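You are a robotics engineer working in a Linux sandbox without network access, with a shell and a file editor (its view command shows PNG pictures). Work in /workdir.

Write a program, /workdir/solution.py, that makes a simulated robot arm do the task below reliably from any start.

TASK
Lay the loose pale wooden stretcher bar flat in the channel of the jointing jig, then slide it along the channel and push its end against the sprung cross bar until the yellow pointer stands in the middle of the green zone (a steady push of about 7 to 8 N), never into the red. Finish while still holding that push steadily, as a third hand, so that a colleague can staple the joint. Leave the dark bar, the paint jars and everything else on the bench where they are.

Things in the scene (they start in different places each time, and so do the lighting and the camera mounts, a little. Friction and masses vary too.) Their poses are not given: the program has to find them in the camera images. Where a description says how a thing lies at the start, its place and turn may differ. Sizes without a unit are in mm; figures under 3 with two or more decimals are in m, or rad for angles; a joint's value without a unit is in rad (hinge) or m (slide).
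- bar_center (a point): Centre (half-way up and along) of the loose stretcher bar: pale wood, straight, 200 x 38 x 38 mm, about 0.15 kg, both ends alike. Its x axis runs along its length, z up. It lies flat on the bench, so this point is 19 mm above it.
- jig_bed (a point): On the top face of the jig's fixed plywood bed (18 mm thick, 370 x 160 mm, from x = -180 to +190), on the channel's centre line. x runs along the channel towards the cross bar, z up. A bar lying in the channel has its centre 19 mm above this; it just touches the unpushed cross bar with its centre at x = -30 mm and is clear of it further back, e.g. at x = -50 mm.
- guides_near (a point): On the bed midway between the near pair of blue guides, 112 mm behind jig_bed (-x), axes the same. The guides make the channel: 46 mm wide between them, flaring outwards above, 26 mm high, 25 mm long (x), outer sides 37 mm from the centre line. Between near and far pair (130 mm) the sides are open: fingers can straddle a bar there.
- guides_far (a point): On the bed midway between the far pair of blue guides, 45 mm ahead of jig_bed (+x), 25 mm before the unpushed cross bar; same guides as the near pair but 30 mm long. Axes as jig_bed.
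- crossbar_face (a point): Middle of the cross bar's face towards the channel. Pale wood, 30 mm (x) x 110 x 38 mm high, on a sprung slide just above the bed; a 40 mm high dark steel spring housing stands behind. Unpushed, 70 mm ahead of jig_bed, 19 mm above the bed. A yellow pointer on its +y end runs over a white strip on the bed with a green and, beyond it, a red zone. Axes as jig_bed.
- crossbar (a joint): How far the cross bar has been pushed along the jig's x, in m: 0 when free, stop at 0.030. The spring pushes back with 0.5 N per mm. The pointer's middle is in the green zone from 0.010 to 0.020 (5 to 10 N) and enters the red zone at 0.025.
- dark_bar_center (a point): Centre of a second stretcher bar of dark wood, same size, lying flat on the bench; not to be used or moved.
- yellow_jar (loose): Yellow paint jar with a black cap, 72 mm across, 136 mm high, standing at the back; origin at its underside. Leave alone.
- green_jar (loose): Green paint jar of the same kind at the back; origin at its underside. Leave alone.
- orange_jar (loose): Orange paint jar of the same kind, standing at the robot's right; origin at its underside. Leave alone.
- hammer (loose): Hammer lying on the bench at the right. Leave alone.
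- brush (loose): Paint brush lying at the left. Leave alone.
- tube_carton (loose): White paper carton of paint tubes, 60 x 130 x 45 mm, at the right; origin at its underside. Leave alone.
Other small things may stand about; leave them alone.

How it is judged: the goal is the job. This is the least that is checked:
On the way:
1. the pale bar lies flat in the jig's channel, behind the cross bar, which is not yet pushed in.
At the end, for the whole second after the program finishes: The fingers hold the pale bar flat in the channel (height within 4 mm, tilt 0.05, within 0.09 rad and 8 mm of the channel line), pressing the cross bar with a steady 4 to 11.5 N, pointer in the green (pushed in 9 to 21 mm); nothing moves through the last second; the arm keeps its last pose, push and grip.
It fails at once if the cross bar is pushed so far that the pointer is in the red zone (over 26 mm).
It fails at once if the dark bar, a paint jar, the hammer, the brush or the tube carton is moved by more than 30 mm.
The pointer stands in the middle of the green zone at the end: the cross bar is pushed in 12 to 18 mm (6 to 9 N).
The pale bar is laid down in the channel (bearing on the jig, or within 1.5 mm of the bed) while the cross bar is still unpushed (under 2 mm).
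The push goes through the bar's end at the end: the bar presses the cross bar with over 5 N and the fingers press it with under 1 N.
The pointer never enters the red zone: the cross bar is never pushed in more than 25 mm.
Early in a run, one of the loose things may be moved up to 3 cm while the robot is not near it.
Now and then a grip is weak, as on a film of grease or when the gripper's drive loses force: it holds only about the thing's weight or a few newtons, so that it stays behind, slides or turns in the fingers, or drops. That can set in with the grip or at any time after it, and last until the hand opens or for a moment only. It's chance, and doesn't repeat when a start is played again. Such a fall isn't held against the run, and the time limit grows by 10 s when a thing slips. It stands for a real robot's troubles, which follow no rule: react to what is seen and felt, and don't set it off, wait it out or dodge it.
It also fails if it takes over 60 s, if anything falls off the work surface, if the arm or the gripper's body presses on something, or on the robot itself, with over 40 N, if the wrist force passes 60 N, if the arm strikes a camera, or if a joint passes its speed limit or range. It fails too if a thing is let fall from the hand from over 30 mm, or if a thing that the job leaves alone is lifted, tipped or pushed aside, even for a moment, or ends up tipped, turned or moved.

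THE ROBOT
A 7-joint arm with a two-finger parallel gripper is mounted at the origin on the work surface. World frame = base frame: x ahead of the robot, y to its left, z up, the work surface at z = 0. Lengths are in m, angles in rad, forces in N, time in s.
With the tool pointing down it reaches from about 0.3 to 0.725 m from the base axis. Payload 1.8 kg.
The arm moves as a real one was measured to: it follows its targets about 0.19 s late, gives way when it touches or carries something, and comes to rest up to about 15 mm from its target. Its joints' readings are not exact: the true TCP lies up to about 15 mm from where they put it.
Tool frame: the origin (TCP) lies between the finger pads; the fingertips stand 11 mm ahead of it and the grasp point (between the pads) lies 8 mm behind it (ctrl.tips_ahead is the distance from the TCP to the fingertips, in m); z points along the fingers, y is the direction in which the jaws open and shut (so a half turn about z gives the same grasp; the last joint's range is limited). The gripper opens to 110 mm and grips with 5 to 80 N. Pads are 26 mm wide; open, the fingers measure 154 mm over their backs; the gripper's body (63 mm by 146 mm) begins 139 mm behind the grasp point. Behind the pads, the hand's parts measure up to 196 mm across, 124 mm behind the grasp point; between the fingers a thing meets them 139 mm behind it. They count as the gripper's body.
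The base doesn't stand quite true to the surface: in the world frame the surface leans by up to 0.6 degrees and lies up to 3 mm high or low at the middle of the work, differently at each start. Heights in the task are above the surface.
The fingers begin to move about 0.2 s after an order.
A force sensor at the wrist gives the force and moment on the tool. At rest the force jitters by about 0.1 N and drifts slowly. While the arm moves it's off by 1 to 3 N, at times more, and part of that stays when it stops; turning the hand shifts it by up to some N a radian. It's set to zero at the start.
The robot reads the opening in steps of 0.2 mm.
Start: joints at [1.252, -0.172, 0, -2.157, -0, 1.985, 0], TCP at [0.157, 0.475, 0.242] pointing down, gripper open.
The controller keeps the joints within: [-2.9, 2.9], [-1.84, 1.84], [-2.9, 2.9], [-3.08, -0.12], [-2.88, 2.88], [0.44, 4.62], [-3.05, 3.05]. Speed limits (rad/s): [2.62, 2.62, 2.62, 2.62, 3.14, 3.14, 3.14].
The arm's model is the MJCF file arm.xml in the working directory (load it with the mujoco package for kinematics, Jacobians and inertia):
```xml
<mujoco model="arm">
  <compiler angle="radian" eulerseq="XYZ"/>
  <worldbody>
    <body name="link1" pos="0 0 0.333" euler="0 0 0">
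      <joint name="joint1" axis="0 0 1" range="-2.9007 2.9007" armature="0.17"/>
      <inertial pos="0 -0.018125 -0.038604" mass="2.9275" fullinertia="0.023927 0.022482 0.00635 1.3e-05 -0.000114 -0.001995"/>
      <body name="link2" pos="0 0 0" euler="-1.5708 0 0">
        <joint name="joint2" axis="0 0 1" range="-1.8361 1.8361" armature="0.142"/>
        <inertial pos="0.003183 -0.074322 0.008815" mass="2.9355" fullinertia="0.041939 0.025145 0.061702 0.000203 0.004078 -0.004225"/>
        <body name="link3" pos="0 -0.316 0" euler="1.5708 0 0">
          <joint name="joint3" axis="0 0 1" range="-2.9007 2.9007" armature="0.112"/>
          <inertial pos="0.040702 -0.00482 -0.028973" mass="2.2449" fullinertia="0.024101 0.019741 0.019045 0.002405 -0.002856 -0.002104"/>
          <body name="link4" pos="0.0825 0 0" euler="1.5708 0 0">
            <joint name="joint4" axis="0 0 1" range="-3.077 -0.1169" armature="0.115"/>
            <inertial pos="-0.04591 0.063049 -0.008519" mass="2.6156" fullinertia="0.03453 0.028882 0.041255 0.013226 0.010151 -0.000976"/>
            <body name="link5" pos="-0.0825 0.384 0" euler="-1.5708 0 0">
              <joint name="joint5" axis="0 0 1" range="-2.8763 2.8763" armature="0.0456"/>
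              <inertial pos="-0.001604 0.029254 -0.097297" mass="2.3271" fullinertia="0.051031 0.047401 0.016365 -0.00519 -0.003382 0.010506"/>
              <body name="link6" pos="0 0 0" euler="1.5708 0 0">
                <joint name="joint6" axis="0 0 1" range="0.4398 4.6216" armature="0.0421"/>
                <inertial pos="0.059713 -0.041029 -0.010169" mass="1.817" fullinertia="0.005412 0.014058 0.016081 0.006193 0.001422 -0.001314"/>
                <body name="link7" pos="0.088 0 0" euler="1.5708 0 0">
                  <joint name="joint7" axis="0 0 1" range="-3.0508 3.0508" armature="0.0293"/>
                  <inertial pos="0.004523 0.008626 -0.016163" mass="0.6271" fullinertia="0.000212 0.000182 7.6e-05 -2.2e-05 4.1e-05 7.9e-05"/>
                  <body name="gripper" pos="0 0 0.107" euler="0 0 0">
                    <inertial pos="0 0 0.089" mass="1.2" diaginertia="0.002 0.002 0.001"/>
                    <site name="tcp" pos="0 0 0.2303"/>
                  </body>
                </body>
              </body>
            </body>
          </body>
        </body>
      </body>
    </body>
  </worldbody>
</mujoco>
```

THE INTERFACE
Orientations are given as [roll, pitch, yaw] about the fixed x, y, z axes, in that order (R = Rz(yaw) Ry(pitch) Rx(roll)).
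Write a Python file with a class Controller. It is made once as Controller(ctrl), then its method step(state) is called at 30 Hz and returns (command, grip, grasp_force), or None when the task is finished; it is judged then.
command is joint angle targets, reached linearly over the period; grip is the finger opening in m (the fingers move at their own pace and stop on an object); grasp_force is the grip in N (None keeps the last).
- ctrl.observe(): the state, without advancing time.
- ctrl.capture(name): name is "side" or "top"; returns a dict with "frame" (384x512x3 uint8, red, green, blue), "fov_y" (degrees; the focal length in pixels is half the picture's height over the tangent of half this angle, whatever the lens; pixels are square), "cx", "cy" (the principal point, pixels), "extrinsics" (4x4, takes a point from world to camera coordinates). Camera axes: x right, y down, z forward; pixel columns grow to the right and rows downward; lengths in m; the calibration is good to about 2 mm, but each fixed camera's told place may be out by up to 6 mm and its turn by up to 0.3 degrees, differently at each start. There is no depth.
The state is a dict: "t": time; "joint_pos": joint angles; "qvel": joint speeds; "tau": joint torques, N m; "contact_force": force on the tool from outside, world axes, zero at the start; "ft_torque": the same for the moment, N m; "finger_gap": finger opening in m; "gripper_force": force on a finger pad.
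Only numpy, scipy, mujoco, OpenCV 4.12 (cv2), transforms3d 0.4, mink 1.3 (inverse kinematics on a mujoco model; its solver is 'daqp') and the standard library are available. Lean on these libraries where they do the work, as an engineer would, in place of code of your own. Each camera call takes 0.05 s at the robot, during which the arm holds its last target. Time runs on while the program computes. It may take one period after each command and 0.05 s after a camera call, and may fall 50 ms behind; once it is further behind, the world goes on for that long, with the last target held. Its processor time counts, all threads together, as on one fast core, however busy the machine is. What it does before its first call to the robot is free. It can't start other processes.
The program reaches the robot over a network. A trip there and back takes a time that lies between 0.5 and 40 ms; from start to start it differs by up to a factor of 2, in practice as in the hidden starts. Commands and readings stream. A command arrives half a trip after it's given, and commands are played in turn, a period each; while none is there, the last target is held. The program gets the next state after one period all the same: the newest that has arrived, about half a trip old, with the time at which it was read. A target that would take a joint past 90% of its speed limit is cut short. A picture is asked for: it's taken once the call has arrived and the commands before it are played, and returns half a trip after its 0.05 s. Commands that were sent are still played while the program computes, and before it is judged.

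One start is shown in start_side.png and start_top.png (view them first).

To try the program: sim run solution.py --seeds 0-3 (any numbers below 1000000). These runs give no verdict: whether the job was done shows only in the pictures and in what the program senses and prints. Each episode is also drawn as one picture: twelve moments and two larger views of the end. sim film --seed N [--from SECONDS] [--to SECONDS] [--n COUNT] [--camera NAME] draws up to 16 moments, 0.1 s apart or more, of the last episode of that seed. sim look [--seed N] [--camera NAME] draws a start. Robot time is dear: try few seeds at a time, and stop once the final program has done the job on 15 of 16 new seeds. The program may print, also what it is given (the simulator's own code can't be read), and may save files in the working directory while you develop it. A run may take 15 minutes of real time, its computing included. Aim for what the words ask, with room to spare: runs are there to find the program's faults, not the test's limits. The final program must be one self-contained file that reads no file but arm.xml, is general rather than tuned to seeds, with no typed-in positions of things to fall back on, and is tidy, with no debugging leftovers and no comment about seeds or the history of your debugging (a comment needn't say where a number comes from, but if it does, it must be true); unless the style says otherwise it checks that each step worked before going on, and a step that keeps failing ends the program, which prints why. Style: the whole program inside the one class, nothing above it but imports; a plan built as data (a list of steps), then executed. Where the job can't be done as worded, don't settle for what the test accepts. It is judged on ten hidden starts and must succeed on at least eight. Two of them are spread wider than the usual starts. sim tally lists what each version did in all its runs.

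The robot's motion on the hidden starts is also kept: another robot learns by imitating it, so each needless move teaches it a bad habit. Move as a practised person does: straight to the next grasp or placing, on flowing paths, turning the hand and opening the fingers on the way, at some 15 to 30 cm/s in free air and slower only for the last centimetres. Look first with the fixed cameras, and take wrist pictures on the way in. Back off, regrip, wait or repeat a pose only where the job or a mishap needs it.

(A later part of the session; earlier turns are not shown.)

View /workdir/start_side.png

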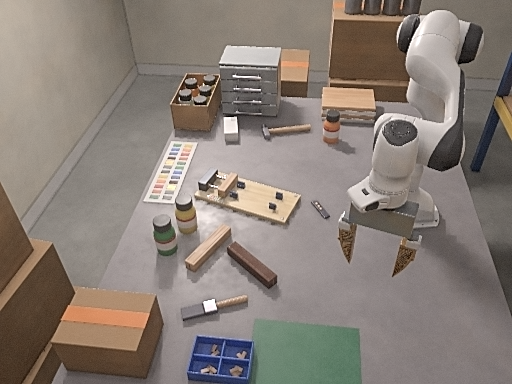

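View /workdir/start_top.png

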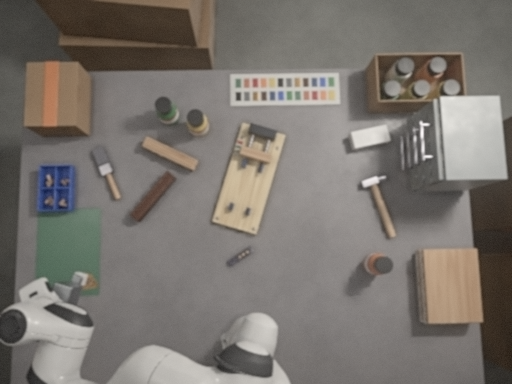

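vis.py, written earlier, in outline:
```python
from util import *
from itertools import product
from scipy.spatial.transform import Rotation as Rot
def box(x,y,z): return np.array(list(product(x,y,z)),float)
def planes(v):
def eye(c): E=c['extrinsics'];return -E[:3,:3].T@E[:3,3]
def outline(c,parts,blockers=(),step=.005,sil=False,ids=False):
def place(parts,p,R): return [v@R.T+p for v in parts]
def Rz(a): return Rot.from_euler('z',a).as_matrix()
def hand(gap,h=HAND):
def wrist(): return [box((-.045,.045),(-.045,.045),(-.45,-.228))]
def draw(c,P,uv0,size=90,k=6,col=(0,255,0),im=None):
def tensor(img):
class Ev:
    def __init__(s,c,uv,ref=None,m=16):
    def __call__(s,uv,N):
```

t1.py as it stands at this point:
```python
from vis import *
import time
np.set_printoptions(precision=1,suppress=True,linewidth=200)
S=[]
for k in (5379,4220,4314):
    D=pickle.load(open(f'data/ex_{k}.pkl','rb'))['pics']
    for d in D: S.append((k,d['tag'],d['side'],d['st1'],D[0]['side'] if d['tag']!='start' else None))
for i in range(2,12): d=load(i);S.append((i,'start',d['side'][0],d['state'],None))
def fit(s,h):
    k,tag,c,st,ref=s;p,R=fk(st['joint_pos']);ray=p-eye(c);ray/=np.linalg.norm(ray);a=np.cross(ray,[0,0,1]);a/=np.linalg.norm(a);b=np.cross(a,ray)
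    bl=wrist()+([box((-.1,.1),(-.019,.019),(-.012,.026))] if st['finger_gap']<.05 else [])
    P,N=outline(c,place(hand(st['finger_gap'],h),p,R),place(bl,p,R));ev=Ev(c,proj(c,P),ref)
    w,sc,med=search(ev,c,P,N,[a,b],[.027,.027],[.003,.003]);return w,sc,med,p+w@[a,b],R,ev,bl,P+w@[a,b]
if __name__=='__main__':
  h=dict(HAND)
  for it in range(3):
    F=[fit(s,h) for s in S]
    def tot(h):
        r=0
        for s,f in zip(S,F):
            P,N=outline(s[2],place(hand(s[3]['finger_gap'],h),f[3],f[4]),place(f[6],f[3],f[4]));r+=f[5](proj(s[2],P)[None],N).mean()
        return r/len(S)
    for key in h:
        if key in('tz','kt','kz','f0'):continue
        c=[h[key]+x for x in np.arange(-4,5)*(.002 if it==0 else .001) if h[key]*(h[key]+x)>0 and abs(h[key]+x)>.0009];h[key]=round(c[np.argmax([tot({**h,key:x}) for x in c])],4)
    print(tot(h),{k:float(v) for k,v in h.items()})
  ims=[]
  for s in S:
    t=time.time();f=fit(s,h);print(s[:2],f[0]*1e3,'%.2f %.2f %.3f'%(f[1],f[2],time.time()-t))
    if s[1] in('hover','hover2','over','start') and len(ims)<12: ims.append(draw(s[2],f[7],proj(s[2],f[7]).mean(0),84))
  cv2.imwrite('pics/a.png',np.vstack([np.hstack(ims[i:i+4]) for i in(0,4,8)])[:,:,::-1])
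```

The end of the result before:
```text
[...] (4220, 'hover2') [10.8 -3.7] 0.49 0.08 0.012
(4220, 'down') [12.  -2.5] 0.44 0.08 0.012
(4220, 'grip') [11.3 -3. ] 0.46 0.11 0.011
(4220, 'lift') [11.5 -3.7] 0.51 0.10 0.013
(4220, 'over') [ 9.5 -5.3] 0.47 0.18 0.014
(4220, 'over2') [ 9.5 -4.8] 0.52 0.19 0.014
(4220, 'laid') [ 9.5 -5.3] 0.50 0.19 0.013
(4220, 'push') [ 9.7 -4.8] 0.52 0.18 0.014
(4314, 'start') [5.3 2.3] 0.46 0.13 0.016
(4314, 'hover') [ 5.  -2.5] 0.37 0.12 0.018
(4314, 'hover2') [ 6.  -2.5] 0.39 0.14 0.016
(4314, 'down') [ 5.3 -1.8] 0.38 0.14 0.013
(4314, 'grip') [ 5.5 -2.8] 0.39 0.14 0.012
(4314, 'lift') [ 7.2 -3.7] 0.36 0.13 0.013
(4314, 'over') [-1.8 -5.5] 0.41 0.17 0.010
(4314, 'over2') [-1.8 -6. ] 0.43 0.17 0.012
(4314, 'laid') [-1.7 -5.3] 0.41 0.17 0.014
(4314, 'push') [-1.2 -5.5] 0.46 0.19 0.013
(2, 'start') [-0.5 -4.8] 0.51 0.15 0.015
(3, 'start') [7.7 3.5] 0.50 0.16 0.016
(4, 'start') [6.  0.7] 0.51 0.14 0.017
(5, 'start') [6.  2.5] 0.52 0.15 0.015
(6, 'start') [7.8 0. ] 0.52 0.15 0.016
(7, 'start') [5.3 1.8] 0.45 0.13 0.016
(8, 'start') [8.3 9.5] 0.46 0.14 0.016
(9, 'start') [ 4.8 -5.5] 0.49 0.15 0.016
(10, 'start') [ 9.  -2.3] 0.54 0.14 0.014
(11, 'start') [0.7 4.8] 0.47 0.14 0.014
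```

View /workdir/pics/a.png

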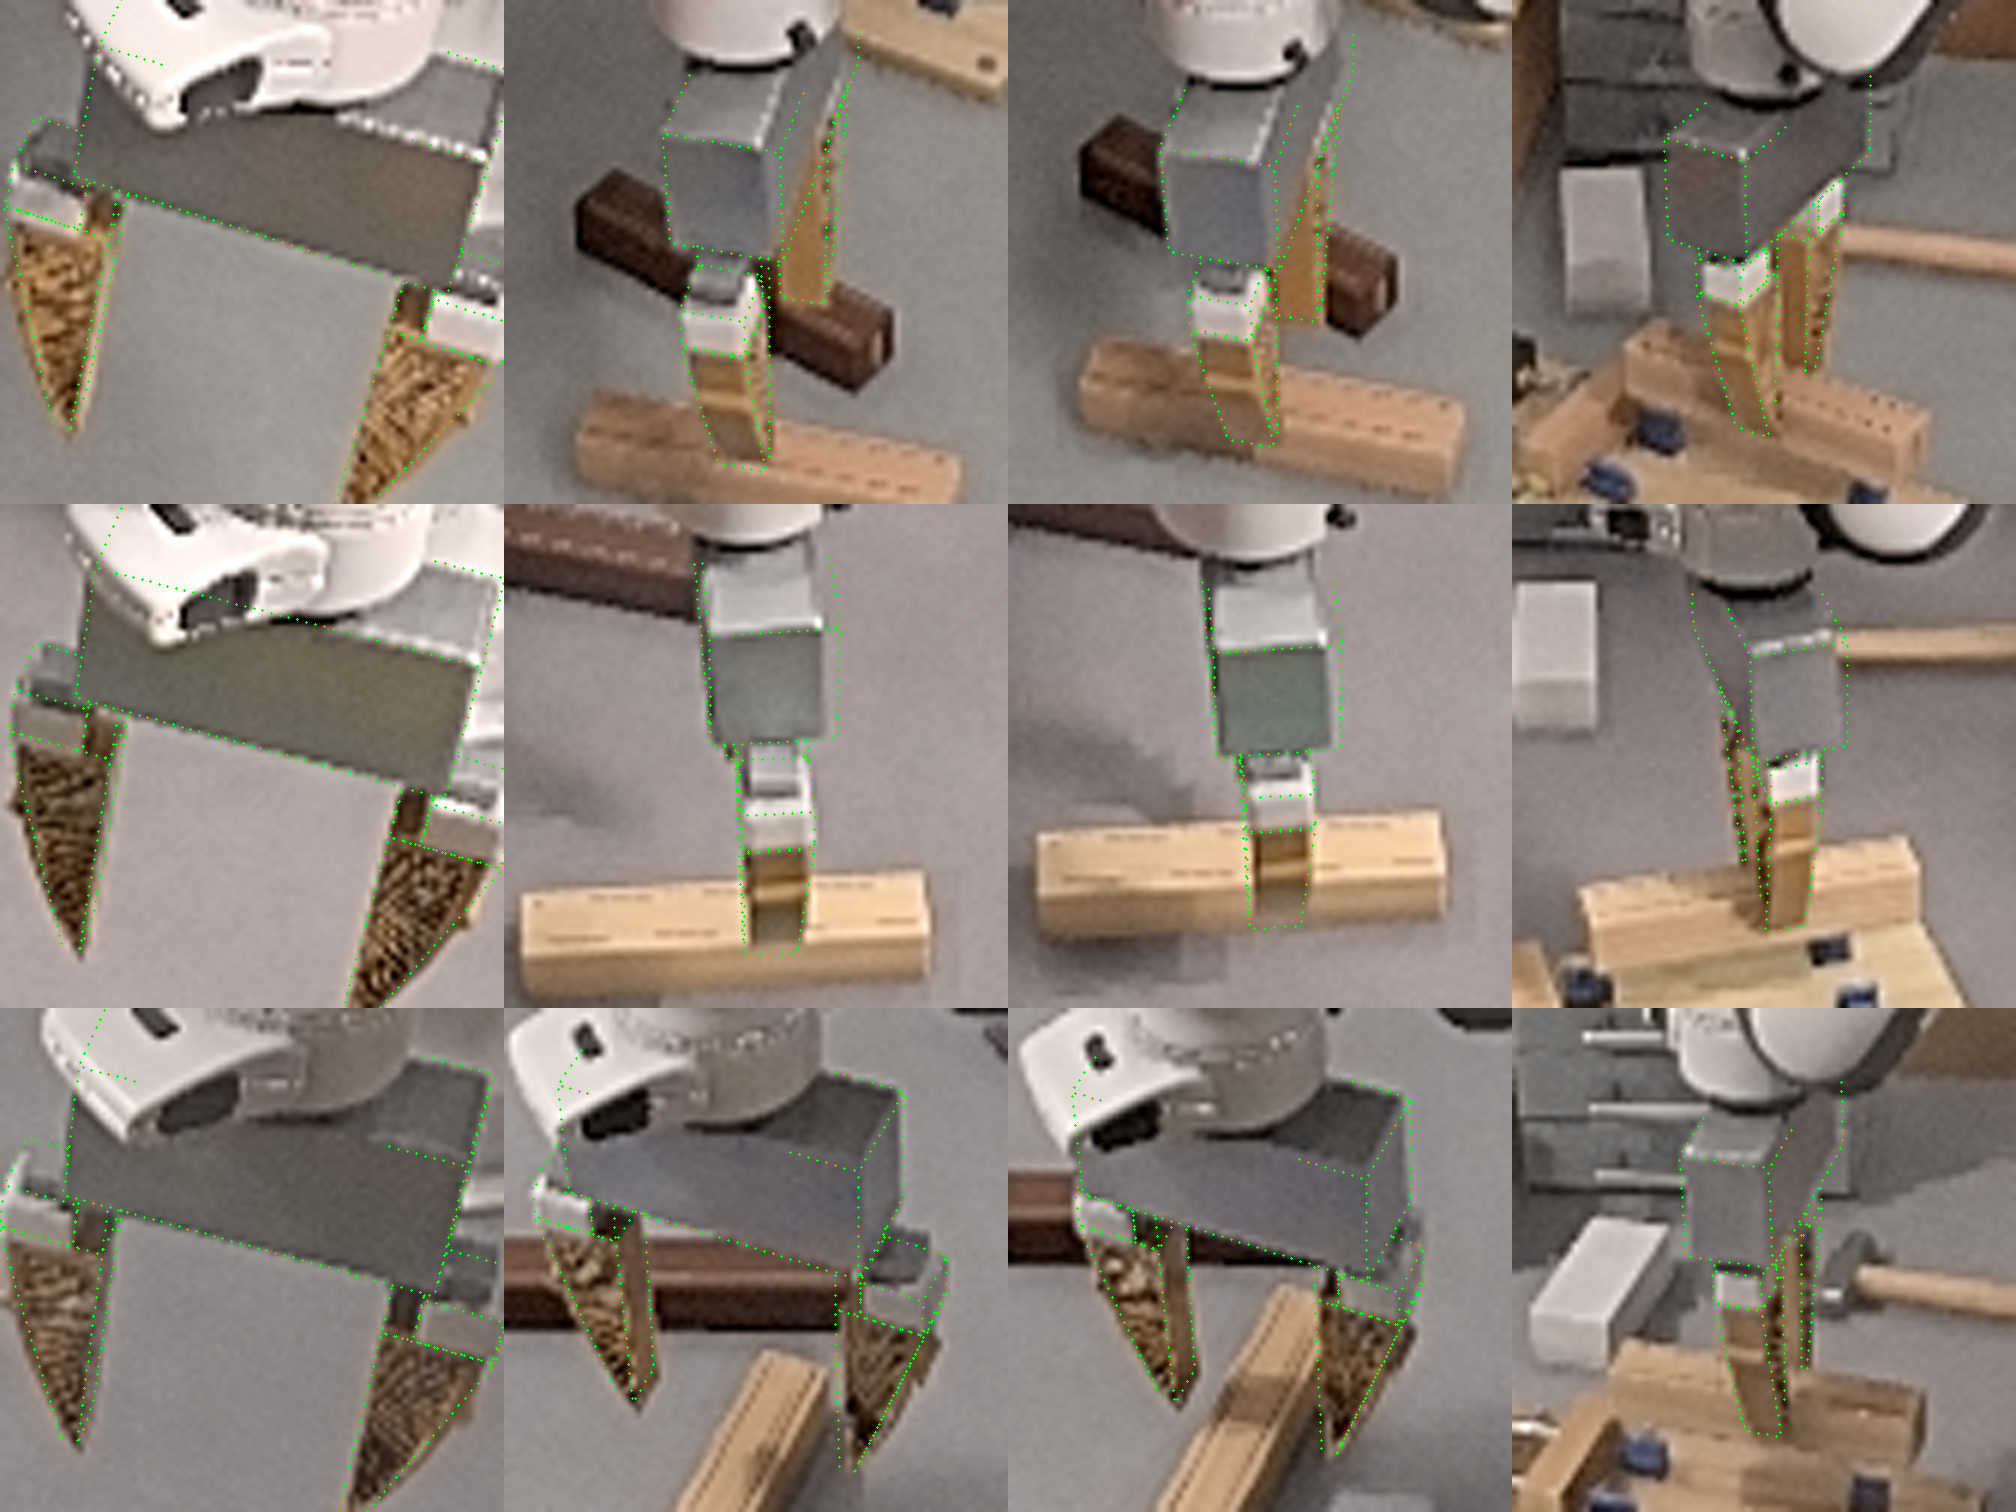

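```bash
cd /workdir; sed -i "s/^HAND=.*/HAND={'bx': 0.0235, 'by': 0.072, 'b0': -0.146, 'b1': -0.213, 'fw': 0.014, 'tw': 0.011, 'ft': 0.043, 'tt': 0.006, 'tz': 0.011, 'm0': 0.012, 'm1': 0.042, 'mw': 0.015, 'mz0': -0.108, 'mz1': -0.131}/" vis.py; python t1.py | head -14
cat > t2.py <<'E'
from vis import *
import time
np.set_printoptions(precision=1,suppress=True,linewidth=200)
BAR=[box((-.1,.1),(-.019,.019),(-.019,.019))]
BED=box((-.18,.19),(-.08,.08),(-.018,0));CROSS=box((.07,.1),(-.055,.055),(.001,.039))
GUIDES=[box(x,(s*.023,s*.037),(0,.026)) for x in((-.1245,-.0995),(.03,.06)) for s in(-1,1)]
HOUS=box((.155,.185),(-.05,.05),(0,.04))
def scan(c,z,feat,inner,outer,angles):
    res=.005;n=220;best=[]
    for a in angles:
        g=(np.arange(n)-n/2)*res;X,Y=np.meshgrid(g,g);P=np.stack([X,Y,0*X],-1)@Rz(a).T+[.5,0,z]
        uv=proj(c,P).astype(np.float32);r=cv2.remap(feat,uv,None,1);k=lambda s:tuple(int(x/res)|1 for x in s)
        i=cv2.boxFilter(r,-1,k(inner),normalize=False);o=cv2.boxFilter(r,-1,k(outer),normalize=False);ni=np.prod(k(inner));no=np.prod(k(outer))
        s=i/ni-(o-i)/(no-ni);rr=np.hypot(P[...,0],P[...,1]);s[(rr>.75)|(rr<.25)|(P[...,0]<.15)]=-9
        j=np.unravel_index(s.argmax(),s.shape);best.append((s[j],P[j],a))
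    return sorted(best,key=lambda b:-b[0])
def fit(c,parts,p,a,span=(.015,.015,.06),bl=(),ref=None,step=(.003,.003,.02),R0=np.eye(3)):
    P,N=outline(c,place(parts,p,Rz(a)),bl);ev=Ev(c,proj(c,P),ref)
    w,sc,med=search(ev,c,P,N,[np.array([1,0,0]),np.array([0,1,0]),np.cross([0,0,1],P-p)],span,step)
    p=p+[w[0],w[1],0];a=a+w[2];return p,a,sc,outline(c,place(parts,p,Rz(a)),bl)[0]
def find(top,side):
    f=top['frame'].astype(np.float32);f/=np.median(f[100:300,100:400].reshape(-1,3),0)
    warm=np.clip((f[...,0]-f[...,2])/f.mean(2)/.25,0,1);pale=warm*np.clip((f.mean(2)-.7)/.2,0,1);dark=warm-pale
    j=scan(top,.018,pale,(.37,.16),(.43,.22),np.arange(-1.5,1.6,.08))[0]
    b=scan(top,.025,pale,(.2,.045),(.24,.085),np.arange(0,np.pi,.08))
    dk=scan(top,.025,dark,(.2,.045),(.24,.085),np.arange(0,np.pi,.08))[0]
    o=[x for x in b if np.linalg.norm(x[1]-b[0][1])>.1]
    print('scores %.2f %.2f (%.2f) %.2f'%(j[0],b[0][0],o[0][0],dk[0]));b=b[0];out=[]
    for parts,p,a in(([BED,CROSS,HOUS]+GUIDES,j[1],j[2]),(BAR,b[1]*[1,1,0]+[0,0,.019],b[2]),(BAR,dk[1]*[1,1,0]+[0,0,.019],dk[2])):
        t=fit(top,parts,p,a,(.021,.021,.08));s=fit(side,parts,t[0],t[1],(.027,.027,.04));out.append((t,s))
        print('   ',t[0][:2]*1e3,'%.3f'%t[1],(s[0]-t[0])[:2]*1e3,'%.3f  %.2f %.2f'%(s[1]-t[1],t[2],s[2]))
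    return out
if __name__=='__main__':
  ims=[]
  for i in range(12):
    d=load(i);top,side=d['top'][0],d['side'][0];t=time.time();print(i,end=' ');o=find(top,side)
    if i in(1,5,8): ims.append(np.hstack([draw(c,o[k][n][3],proj(c,o[k][n][0]),size,kk) for k,size,kk in((0,125,4),(1,100,5)) for n,c in enumerate((top,side))]))
  cv2.imwrite('pics/a.png',np.vstack(ims)[:,:,::-1])
E
python t2.py
```

View /workdir/pics/a.png

```text
0.44692937 {'bx': 0.0235, 'by': 0.072, 'b0': -0.146, 'b1': -0.213, 'fw': 0.014, 'tw': 0.011, 'ft': 0.043, 'tt': 0.006, 'tz': 0.011, 'm0': 0.012, 'm1': 0.042, 'mw': 0.015, 'mz0': -0.108, 'mz1': -0.131}
0.45015994 {'bx': 0.0235, 'by': 0.072, 'b0': -0.145, 'b1': -0.214, 'fw': 0.013, 'tw': 0.012, 'ft': 0.043, 'tt': 0.006, 'tz': 0.011, 'm0': 0.012, 'm1': 0.042, 'mw': 0.015, 'mz0': -0.107, 'mz1': -0.131}
0.45328587 {'bx': 0.0235, 'by': 0.072, 'b0': -0.145, 'b1': -0.214, 'fw': 0.013, 'tw': 0.012, 'ft': 0.043, 'tt': 0.006, 'tz': 0.011, 'm0': 0.012, 'm1': 0.042, 'mw': 0.015, 'mz0': -0.107, 'mz1': -0.131}
(5379, 'start') [ 8.5 -1.7] 0.52 0.16 0.017
(5379, 'hover') [ 10.8 -10.2] 0.41 0.15 0.018
(5379, 'hover2') [ 9.  -6.6] 0.37 0.13 0.016
(5379, 'down') [ 9.  -6.6] 0.38 0.13 0.016
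(5379, 'grip') [ 10.7 -10.2] 0.39 0.13 0.015
(5379, 'lift') [ 8.5 -9. ] 0.43 0.15 0.016
(5379, 'over') [  3.  -11.5] 0.38 0.15 0.015
(5379, 'over2') [  4.8 -10.8] 0.38 0.15 0.015
(5379, 'laid') [  4.8 -10.8] 0.38 0.15 0.015
(5379, 'push') [  4.8 -10.8] 0.38 0.16 0.014
(4220, 'start') [7.2 0.2] 0.55 0.16 0.017
0 scores 0.73 0.82 (0.48) 0.88
    [ 583.4 -156.4] -0.391 [-9.7  8.3] 0.016  0.49 0.55
    [536.2 314.4] 3.016 [-10.1  -1.2] 0.017  0.51 0.53
    [580.3 174.4] 2.655 [-9.7  1.2] -0.002  0.51 0.67
1 scores 0.69 0.75 (0.39) 0.75
    [527.9  -4. ] 0.360 [ 2.5 -9.5] 0.009  0.56 0.60
    [420.9 445.1] 0.134 [  3.7 -12. ] 0.012  0.55 0.64
    [514.8 184.4] 2.972 [ 0.7 -8.5] -0.012  0.31 0.61
2 scores 0.74 0.81 (0.59) 0.72
    [ 571.5 -169.9] -0.328 [ 3.  10.8] 0.000  0.54 0.58
    [517.1 338.5] 2.789 [1.8 3. ] -0.003  0.55 0.60
    [553.6 196.1] 3.085 [2.5 5.3] 0.005  0.38 0.58
3 scores 0.69 0.77 (0.57) 0.84
    [ 553.8 -223.9] 0.065 [-1.8  0.7] -0.016  0.50 0.56
    [577.1 332.8] 1.228 [-0.5  0.7] 0.005  0.58 0.63
    [446.9 189.5] 2.948 [-0.8 -0.5] -0.005  0.41 0.62
4 scores 0.74 0.82 (0.60) 0.77
    [560.4 -57.1] -0.340 [5.3 7.2] 0.017  0.49 0.56
    [473.6 289.4] 1.008 [2.5 4.3] 0.017  0.52 0.56
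    [591.7 155.3] 0.146 [4.2 6.5] 0.007  0.38 0.60
5 scores 0.74 0.79 (0.56) 0.77
    [ 547.2 -157.1] -0.177 [2.3 7.2] 0.008  0.49 0.55
    [422.4 264.7] 2.937 [0.7 0.5] 0.011  0.57 0.58
    [435.6 408.8] 2.755 [-1.2  0. ] 0.004  0.53 0.69
6 scores 0.65 0.75 (0.49) 0.77
    [ 520.4 -178.5] -0.095 [1.2 0.7] 0.000  0.41 0.59
    [493.8 262. ] 2.745 [3.5 2.5] -0.003  0.46 0.58
    [445.7 384. ] 0.280 [4.2 1.8] 0.000  0.41 0.69
7 scores 0.72 0.84 (0.56) 0.84
    [ 563.5 -181.7] -0.218 [4.2 3.7] 0.003  0.51 0.55
    [430.2 381.2] 1.255 [4.2 1.2] 0.008  0.58 0.63
    [476.2 219.7] 0.069 [3.  2.5] -0.003  0.49 0.75
8 scores 0.72 0.83 (0.61) 0.83
    [ 568.8 -136.8] 0.228 [-3.7 -7.2] 0.009  0.49 0.63
    [518.5 189. ] 1.460 [-5.3 -6.5] -0.003  0.53 0.57
    [461.4 360.1] 3.005 [-6. -6.] -0.005  0.35 0.62
9 scores 0.64 0.78 (0.44) 0.84
    [ 514.9 -234.6] 0.223 [-3.  19.7] 0.011  0.53 0.54
    [439.9 314. ] 2.297 [-7.2 12.7] -0.011  0.52 0.60
    [347.5 256.7] 2.570 [-5.5 13.2] 0.005  0.44 0.59
10 scores 0.73 0.83 (0.48) 0.70
    [ 525.9 -139.8] -0.285 [-1.8 12.7] 0.023  0.48 0.55
    [464.8 370. ] 0.763 [-3.5  6. ] 0.002  0.46 0.45
    [537.  211.4] 0.052 [-2.5  9. ] 0.020  0.29 0.50
11 scores 0.68 0.84 (0.66) 0.79
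    [ 492.7 -225. ] -0.375 [13.8  0.7] 0.000  0.49 0.57
    [562.6 254.5] 1.808 [14.3  3.7] -0.005  0.51 0.66
    [530.7 405.7] 0.037 [15.5  3.7] -0.008  0.37 0.56
```

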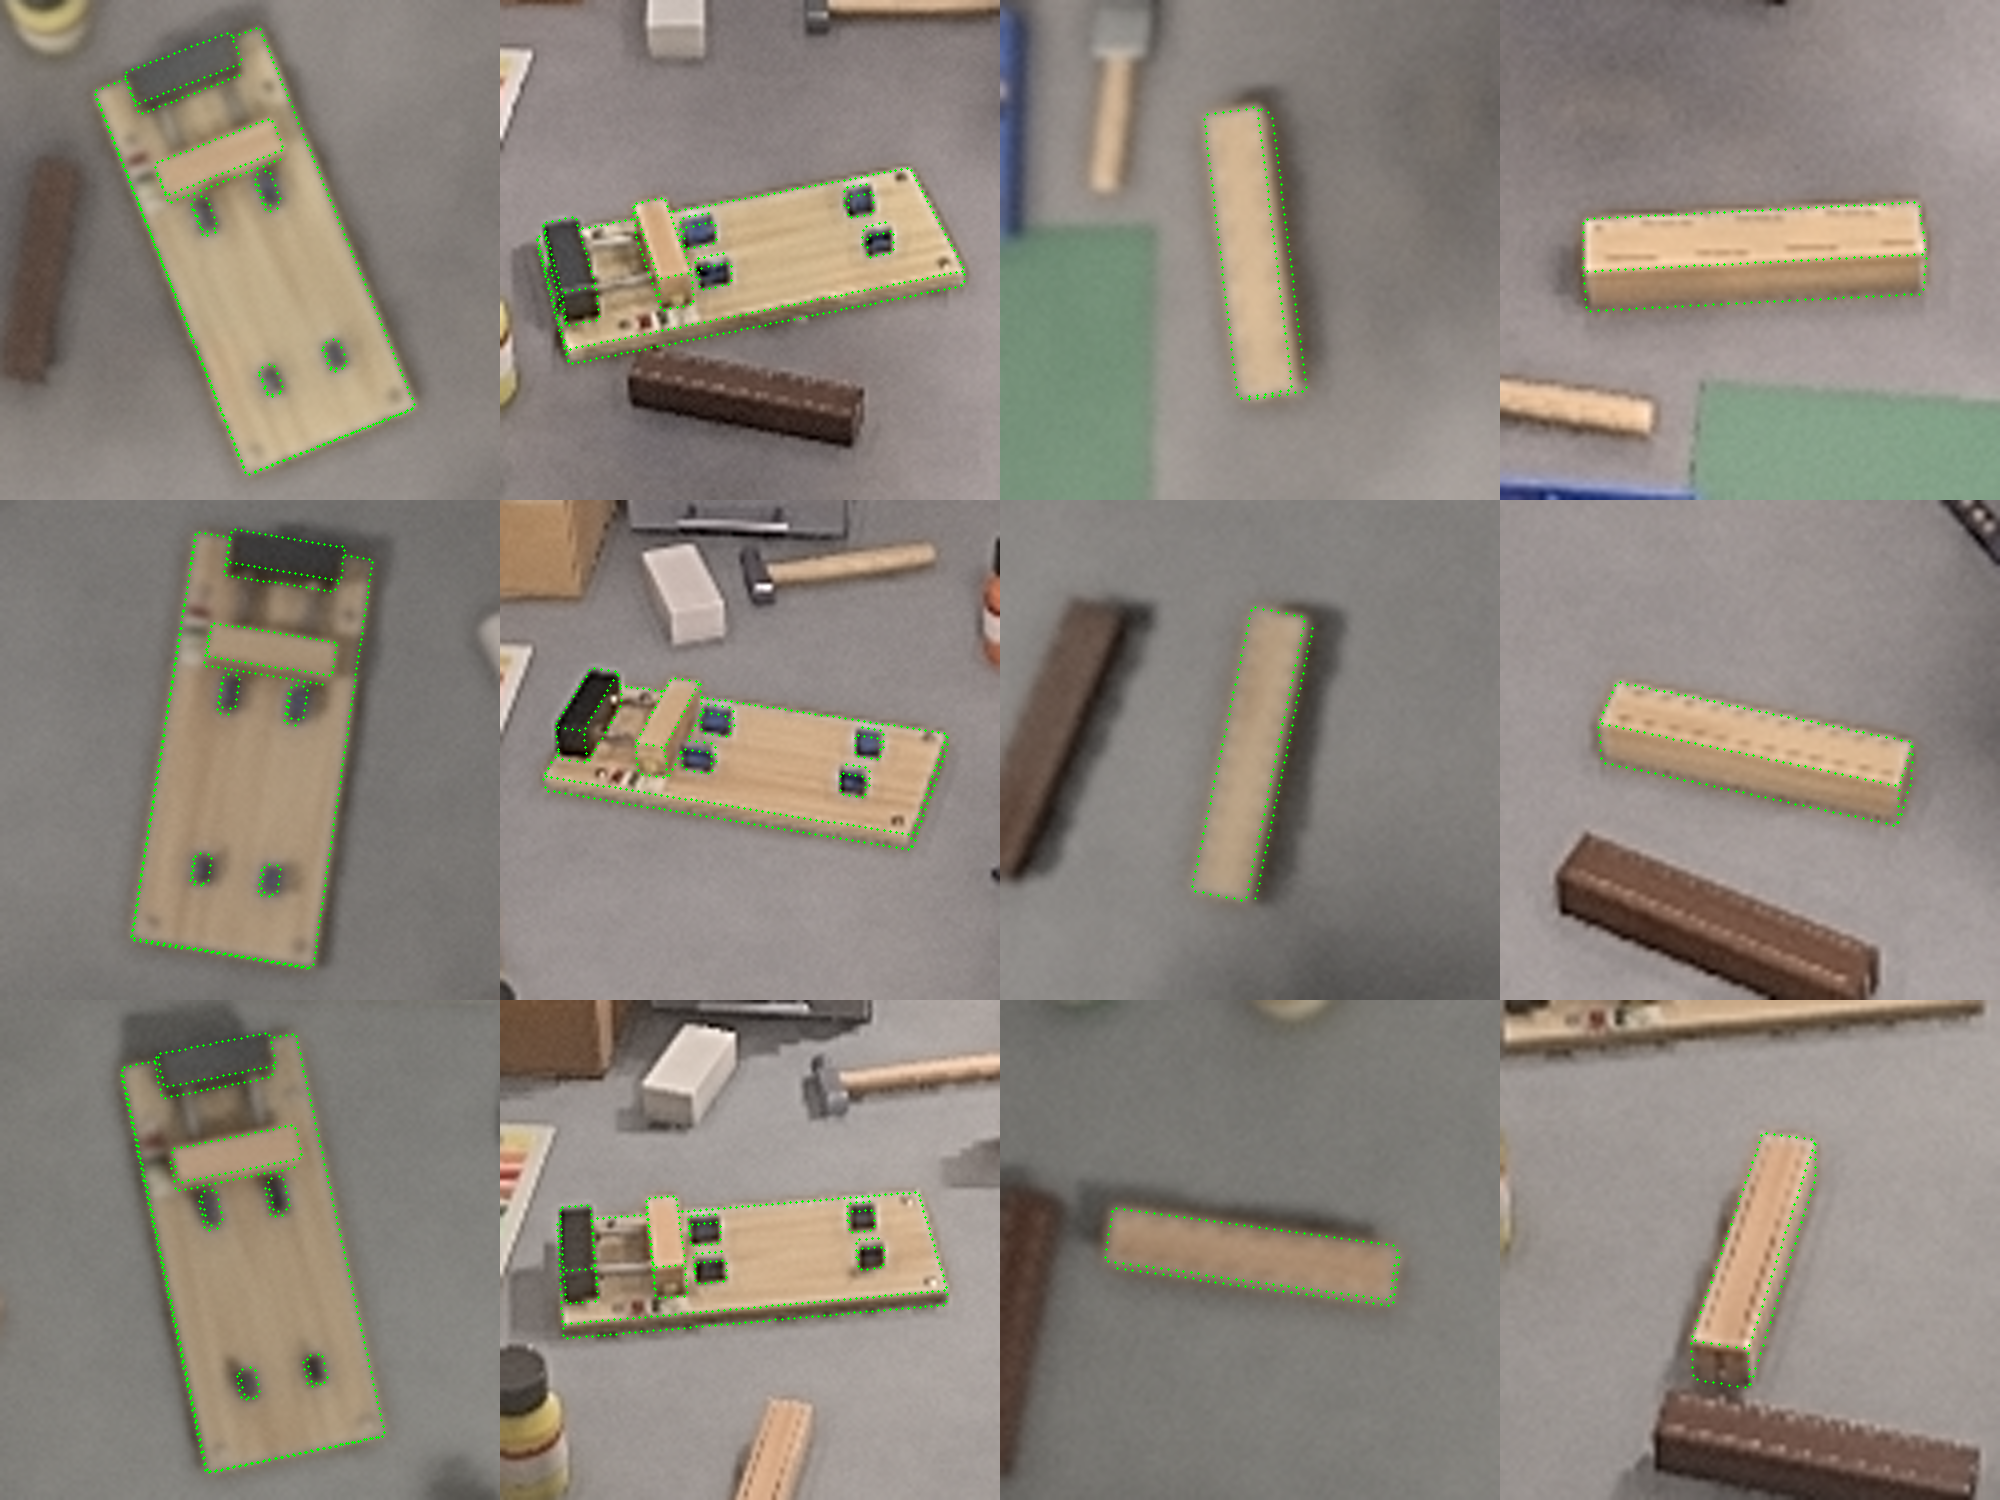

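```bash
cd /workdir; cat > t3.py <<'E'
from t2 import *
rows=[]
for k in (5379,4220,4314):
    D=pickle.load(open(f'data/ex_{k}.pkl','rb'))['pics'];ref=D[0]['side'];o=find(D[0]['top'],ref);jp,ja=o[0][1][:2];bp,ba=o[1][1][:2];ims=[]
    from t1 import fit as hfit
    for d in D[1:]:
        c=d['side'];st=d['st1'];p,R=fk(st['joint_pos']);f=hfit((k,0,c,st,ref),HAND);bl=place(hand(st['finger_gap'])+wrist(),f[3],R);yaw=np.arctan2(R[1,0],R[0,0])
        if d['tag'] in('hover','hover2','down','grip'):
            r=fit(c,BAR,bp,ba,(.036,.036,.2),bl,step=(.004,.004,.05));print(d['tag'],r[0]*1e3,'%.3f %.2f'%(r[1],r[2]),'fk',p*1e3,'seen',f[3]*1e3,'%.3f'%yaw);g=(r[0],r[1],p,R)
            if d['tag']=='hover':ims.append(draw(c,r[3],proj(c,r[0]),84))
        else:
            b=p+R@g[3].T@(g[0]-g[2]);r=fit(c,BAR,b,yaw,(.021,.021,.08),bl+(place(GUIDES,jp,Rz(ja)) if b[2]<.07 else []),ref)
            print(d['tag'],'pred',b*1e3,'diff',(r[0]-b)*1e3,'%.3f %.2f'%(r[1]-yaw,r[2]),'in jig',Rz(ja).T@(r[0]-jp)*1e3,'%.3f'%(r[1]-ja),'hand',(f[3]-p)*1e3)
            if d['tag'] in('over','over2','push'):ims.append(draw(c,r[3],proj(c,r[0]),84))
    rows.append(np.hstack(ims))
cv2.imwrite('pics/a.png',np.vstack(rows)[:,:,::-1])
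E
python t3.py
```

View /workdir/pics/a.png

```text
scores 0.73 0.83 (0.48) 0.88
    [ 583.4 -156.4] -0.388 [-9.7  8.3] 0.013  0.49 0.55
    [536.2 314.1] 3.014 [-10.6  -0.7] 0.020  0.52 0.53
    [580.8 173.9] 2.655 [-10.2   1.7] 0.000  0.52 0.67
hover [525.  311.8  19. ] 3.006 0.46 fk [534.7 307.  109.5] seen [522.9 311.4 103.1] -0.100
hover2 [525.7 312.4  19. ] 3.014 0.47 fk [537.  308.1  68.4] seen [527.1 311.6  63.5] -0.101
down [525.7 311.8  19. ] 3.006 0.46 fk [537.6 308.3  28.7] seen [527.7 311.8  24. ] -0.100
grip [527.3 311.8  19. ] 3.004 0.49 fk [537.7 308.4  28.7] seen [526.7 313.5  22.3] -0.101
lift pred [530.9 314.4 114.9] diff [-0.5  0.5  0. ] -0.035 0.53 in jig [-209.9  414.9   96.9] 0.239 hand [-9.7  4.6 -6.2]
over pred [ 515.9 -126.7  115.3] diff [3.  3.7 0. ] -0.025 0.38 in jig [-60.2   3.3  97.3] -0.057 hand [-3.9  6.5 -9.8]
over2 pred [ 520.  -127.9   75.5] diff [3.  3.5 0. ] -0.014 0.37 in jig [-55.9   3.4  57.5] -0.046 hand [-5.6  5.7 -8.7]
laid pred [ 520.8 -131.4   44.8] diff [8.5 6.  0. ] 0.071 0.26 in jig [-49.6   4.9  26.8] 0.040 hand [-5.1  5.3 -7.8]
push pred [ 546.7 -142.6   41.9] diff [7.2 6.  0. ] 0.102 0.30 in jig [-22.7   3.5  23.9] 0.072 hand [-5.7  5.7 -8.6]
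scores 0.69 0.75 (0.39) 0.75
    [528.1  -4. ] 0.357 [ 2.3 -9.5] 0.012  0.56 0.59
    [421.3 445.1] 0.134 [  3.5 -12. ] 0.012  0.55 0.64
    [514.9 183.8] 2.971 [ 0.5 -7.8] -0.010  0.31 0.61
hover [424.8 433.1  19. ] 0.138 0.61 fk [418.7 436.2 110.1] seen [407.  437.9 107.9] 0.155
hover2 [423.5 432.5  19. ] 0.138 0.62 fk [421.8 439.2  68.6] seen [411.9 441.1  66.4] 0.155
down [424.8 433.1  19. ] 0.146 0.62 fk [422.2 439.5  28.9] seen [411.3 440.6  27.3] 0.155
grip [422.6 440.5  19. ] 0.146 0.56 fk [422.5 439.7  28.8] seen [412.7 440.9  27.3] 0.154
lift pred [425.3 443.7 115.6] diff [0.  1.2 0. ] -0.017 0.59 in jig [ 67.3 465.4  97.6] -0.232 hand [-9.2  1.9 -2.2]
over pred [475.  -19.9 115.7] diff [ 3.7 10.7  0. ] -0.002 0.53 in jig [-46.6  22.6  97.7] -0.031 hand [-7.7  3.2 -5.1]
over2 pred [473.2 -20.   77.1] diff [3.  9.5 0. ] -0.005 0.49 in jig [-49.5  22.3  59.1] -0.035 hand [-8.   2.1 -3.6]
laid pred [476.8 -20.2  62.2] diff [2.5 9.7 0. ] -0.006 0.44 in jig [-46.5  21.2  44.2] -0.036 hand [-8.8  2.9 -4.7]
push pred [500.2 -15.6  62.1] diff [ 1.6 10.2  0. ] 0.014 0.41 in jig [-23.8  17.8  44.1] -0.004 hand [-8.9  2.5 -4.3]
scores 0.72 0.84 (0.56) 0.84
    [ 563.9 -181.7] -0.217 [3.7 3.7] 0.000  0.51 0.56
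    [430.2 381.8] 1.252 [4.2 0.7] 0.012  0.58 0.63
    [475.  219.7] 0.068 [3.7 2.5] -0.003  0.49 0.75
hover [434.4 382.5  19. ] 1.264 0.62 fk [426.8 378.3 110.3] seen [421.7 380.3 108.1] 1.247
hover2 [434.4 382.5  19. ] 1.264 0.61 fk [430.3 381.3  69.1] seen [424.5 382.9  67.2] 1.247
down [434.4 382.5  19. ] 1.264 0.61 fk [430.7 381.5  29.2] seen [425.7 383.2  27.4] 1.247
grip [424.1 385.8  19. ] 1.244 0.61 fk [431.  381.7  29.3] seen [424.6 384.2  26.7] 1.247
lift pred [427.6 389.2 116.1] diff [ 0.  -0.5  0. ] 0.000 0.64 in jig [-258.7  523.2   98.1] 1.463 hand [-5.3  3.1 -3.2]
over pred [ 511.2 -161.7  116.2] diff [ 3.  -3.5  0. ] 0.005 0.44 in jig [-54.9   1.   98.2] 0.019 hand [ 1.9  3.1 -3.9]
over2 pred [ 511.4 -161.9   76.6] diff [ 4.2 -2.3  0. ] 0.027 0.41 in jig [-53.8   2.2  58.6] 0.041 hand [ 1.7  2.8 -3.5]
laid pred [ 514.6 -164.5   39.2] diff [-1.2 -6.5  0. ] -0.088 0.31 in jig [-54.5  -4.9  21.2] -0.080 hand [ 0.9  2.3 -2.9]
push pred [ 539.9 -171.    40.5] diff [0.5 1.2 0. ] -0.015 0.32 in jig [-28.4   2.1  22.5] -0.004 hand [ 0.7  3.5 -4.4]
```

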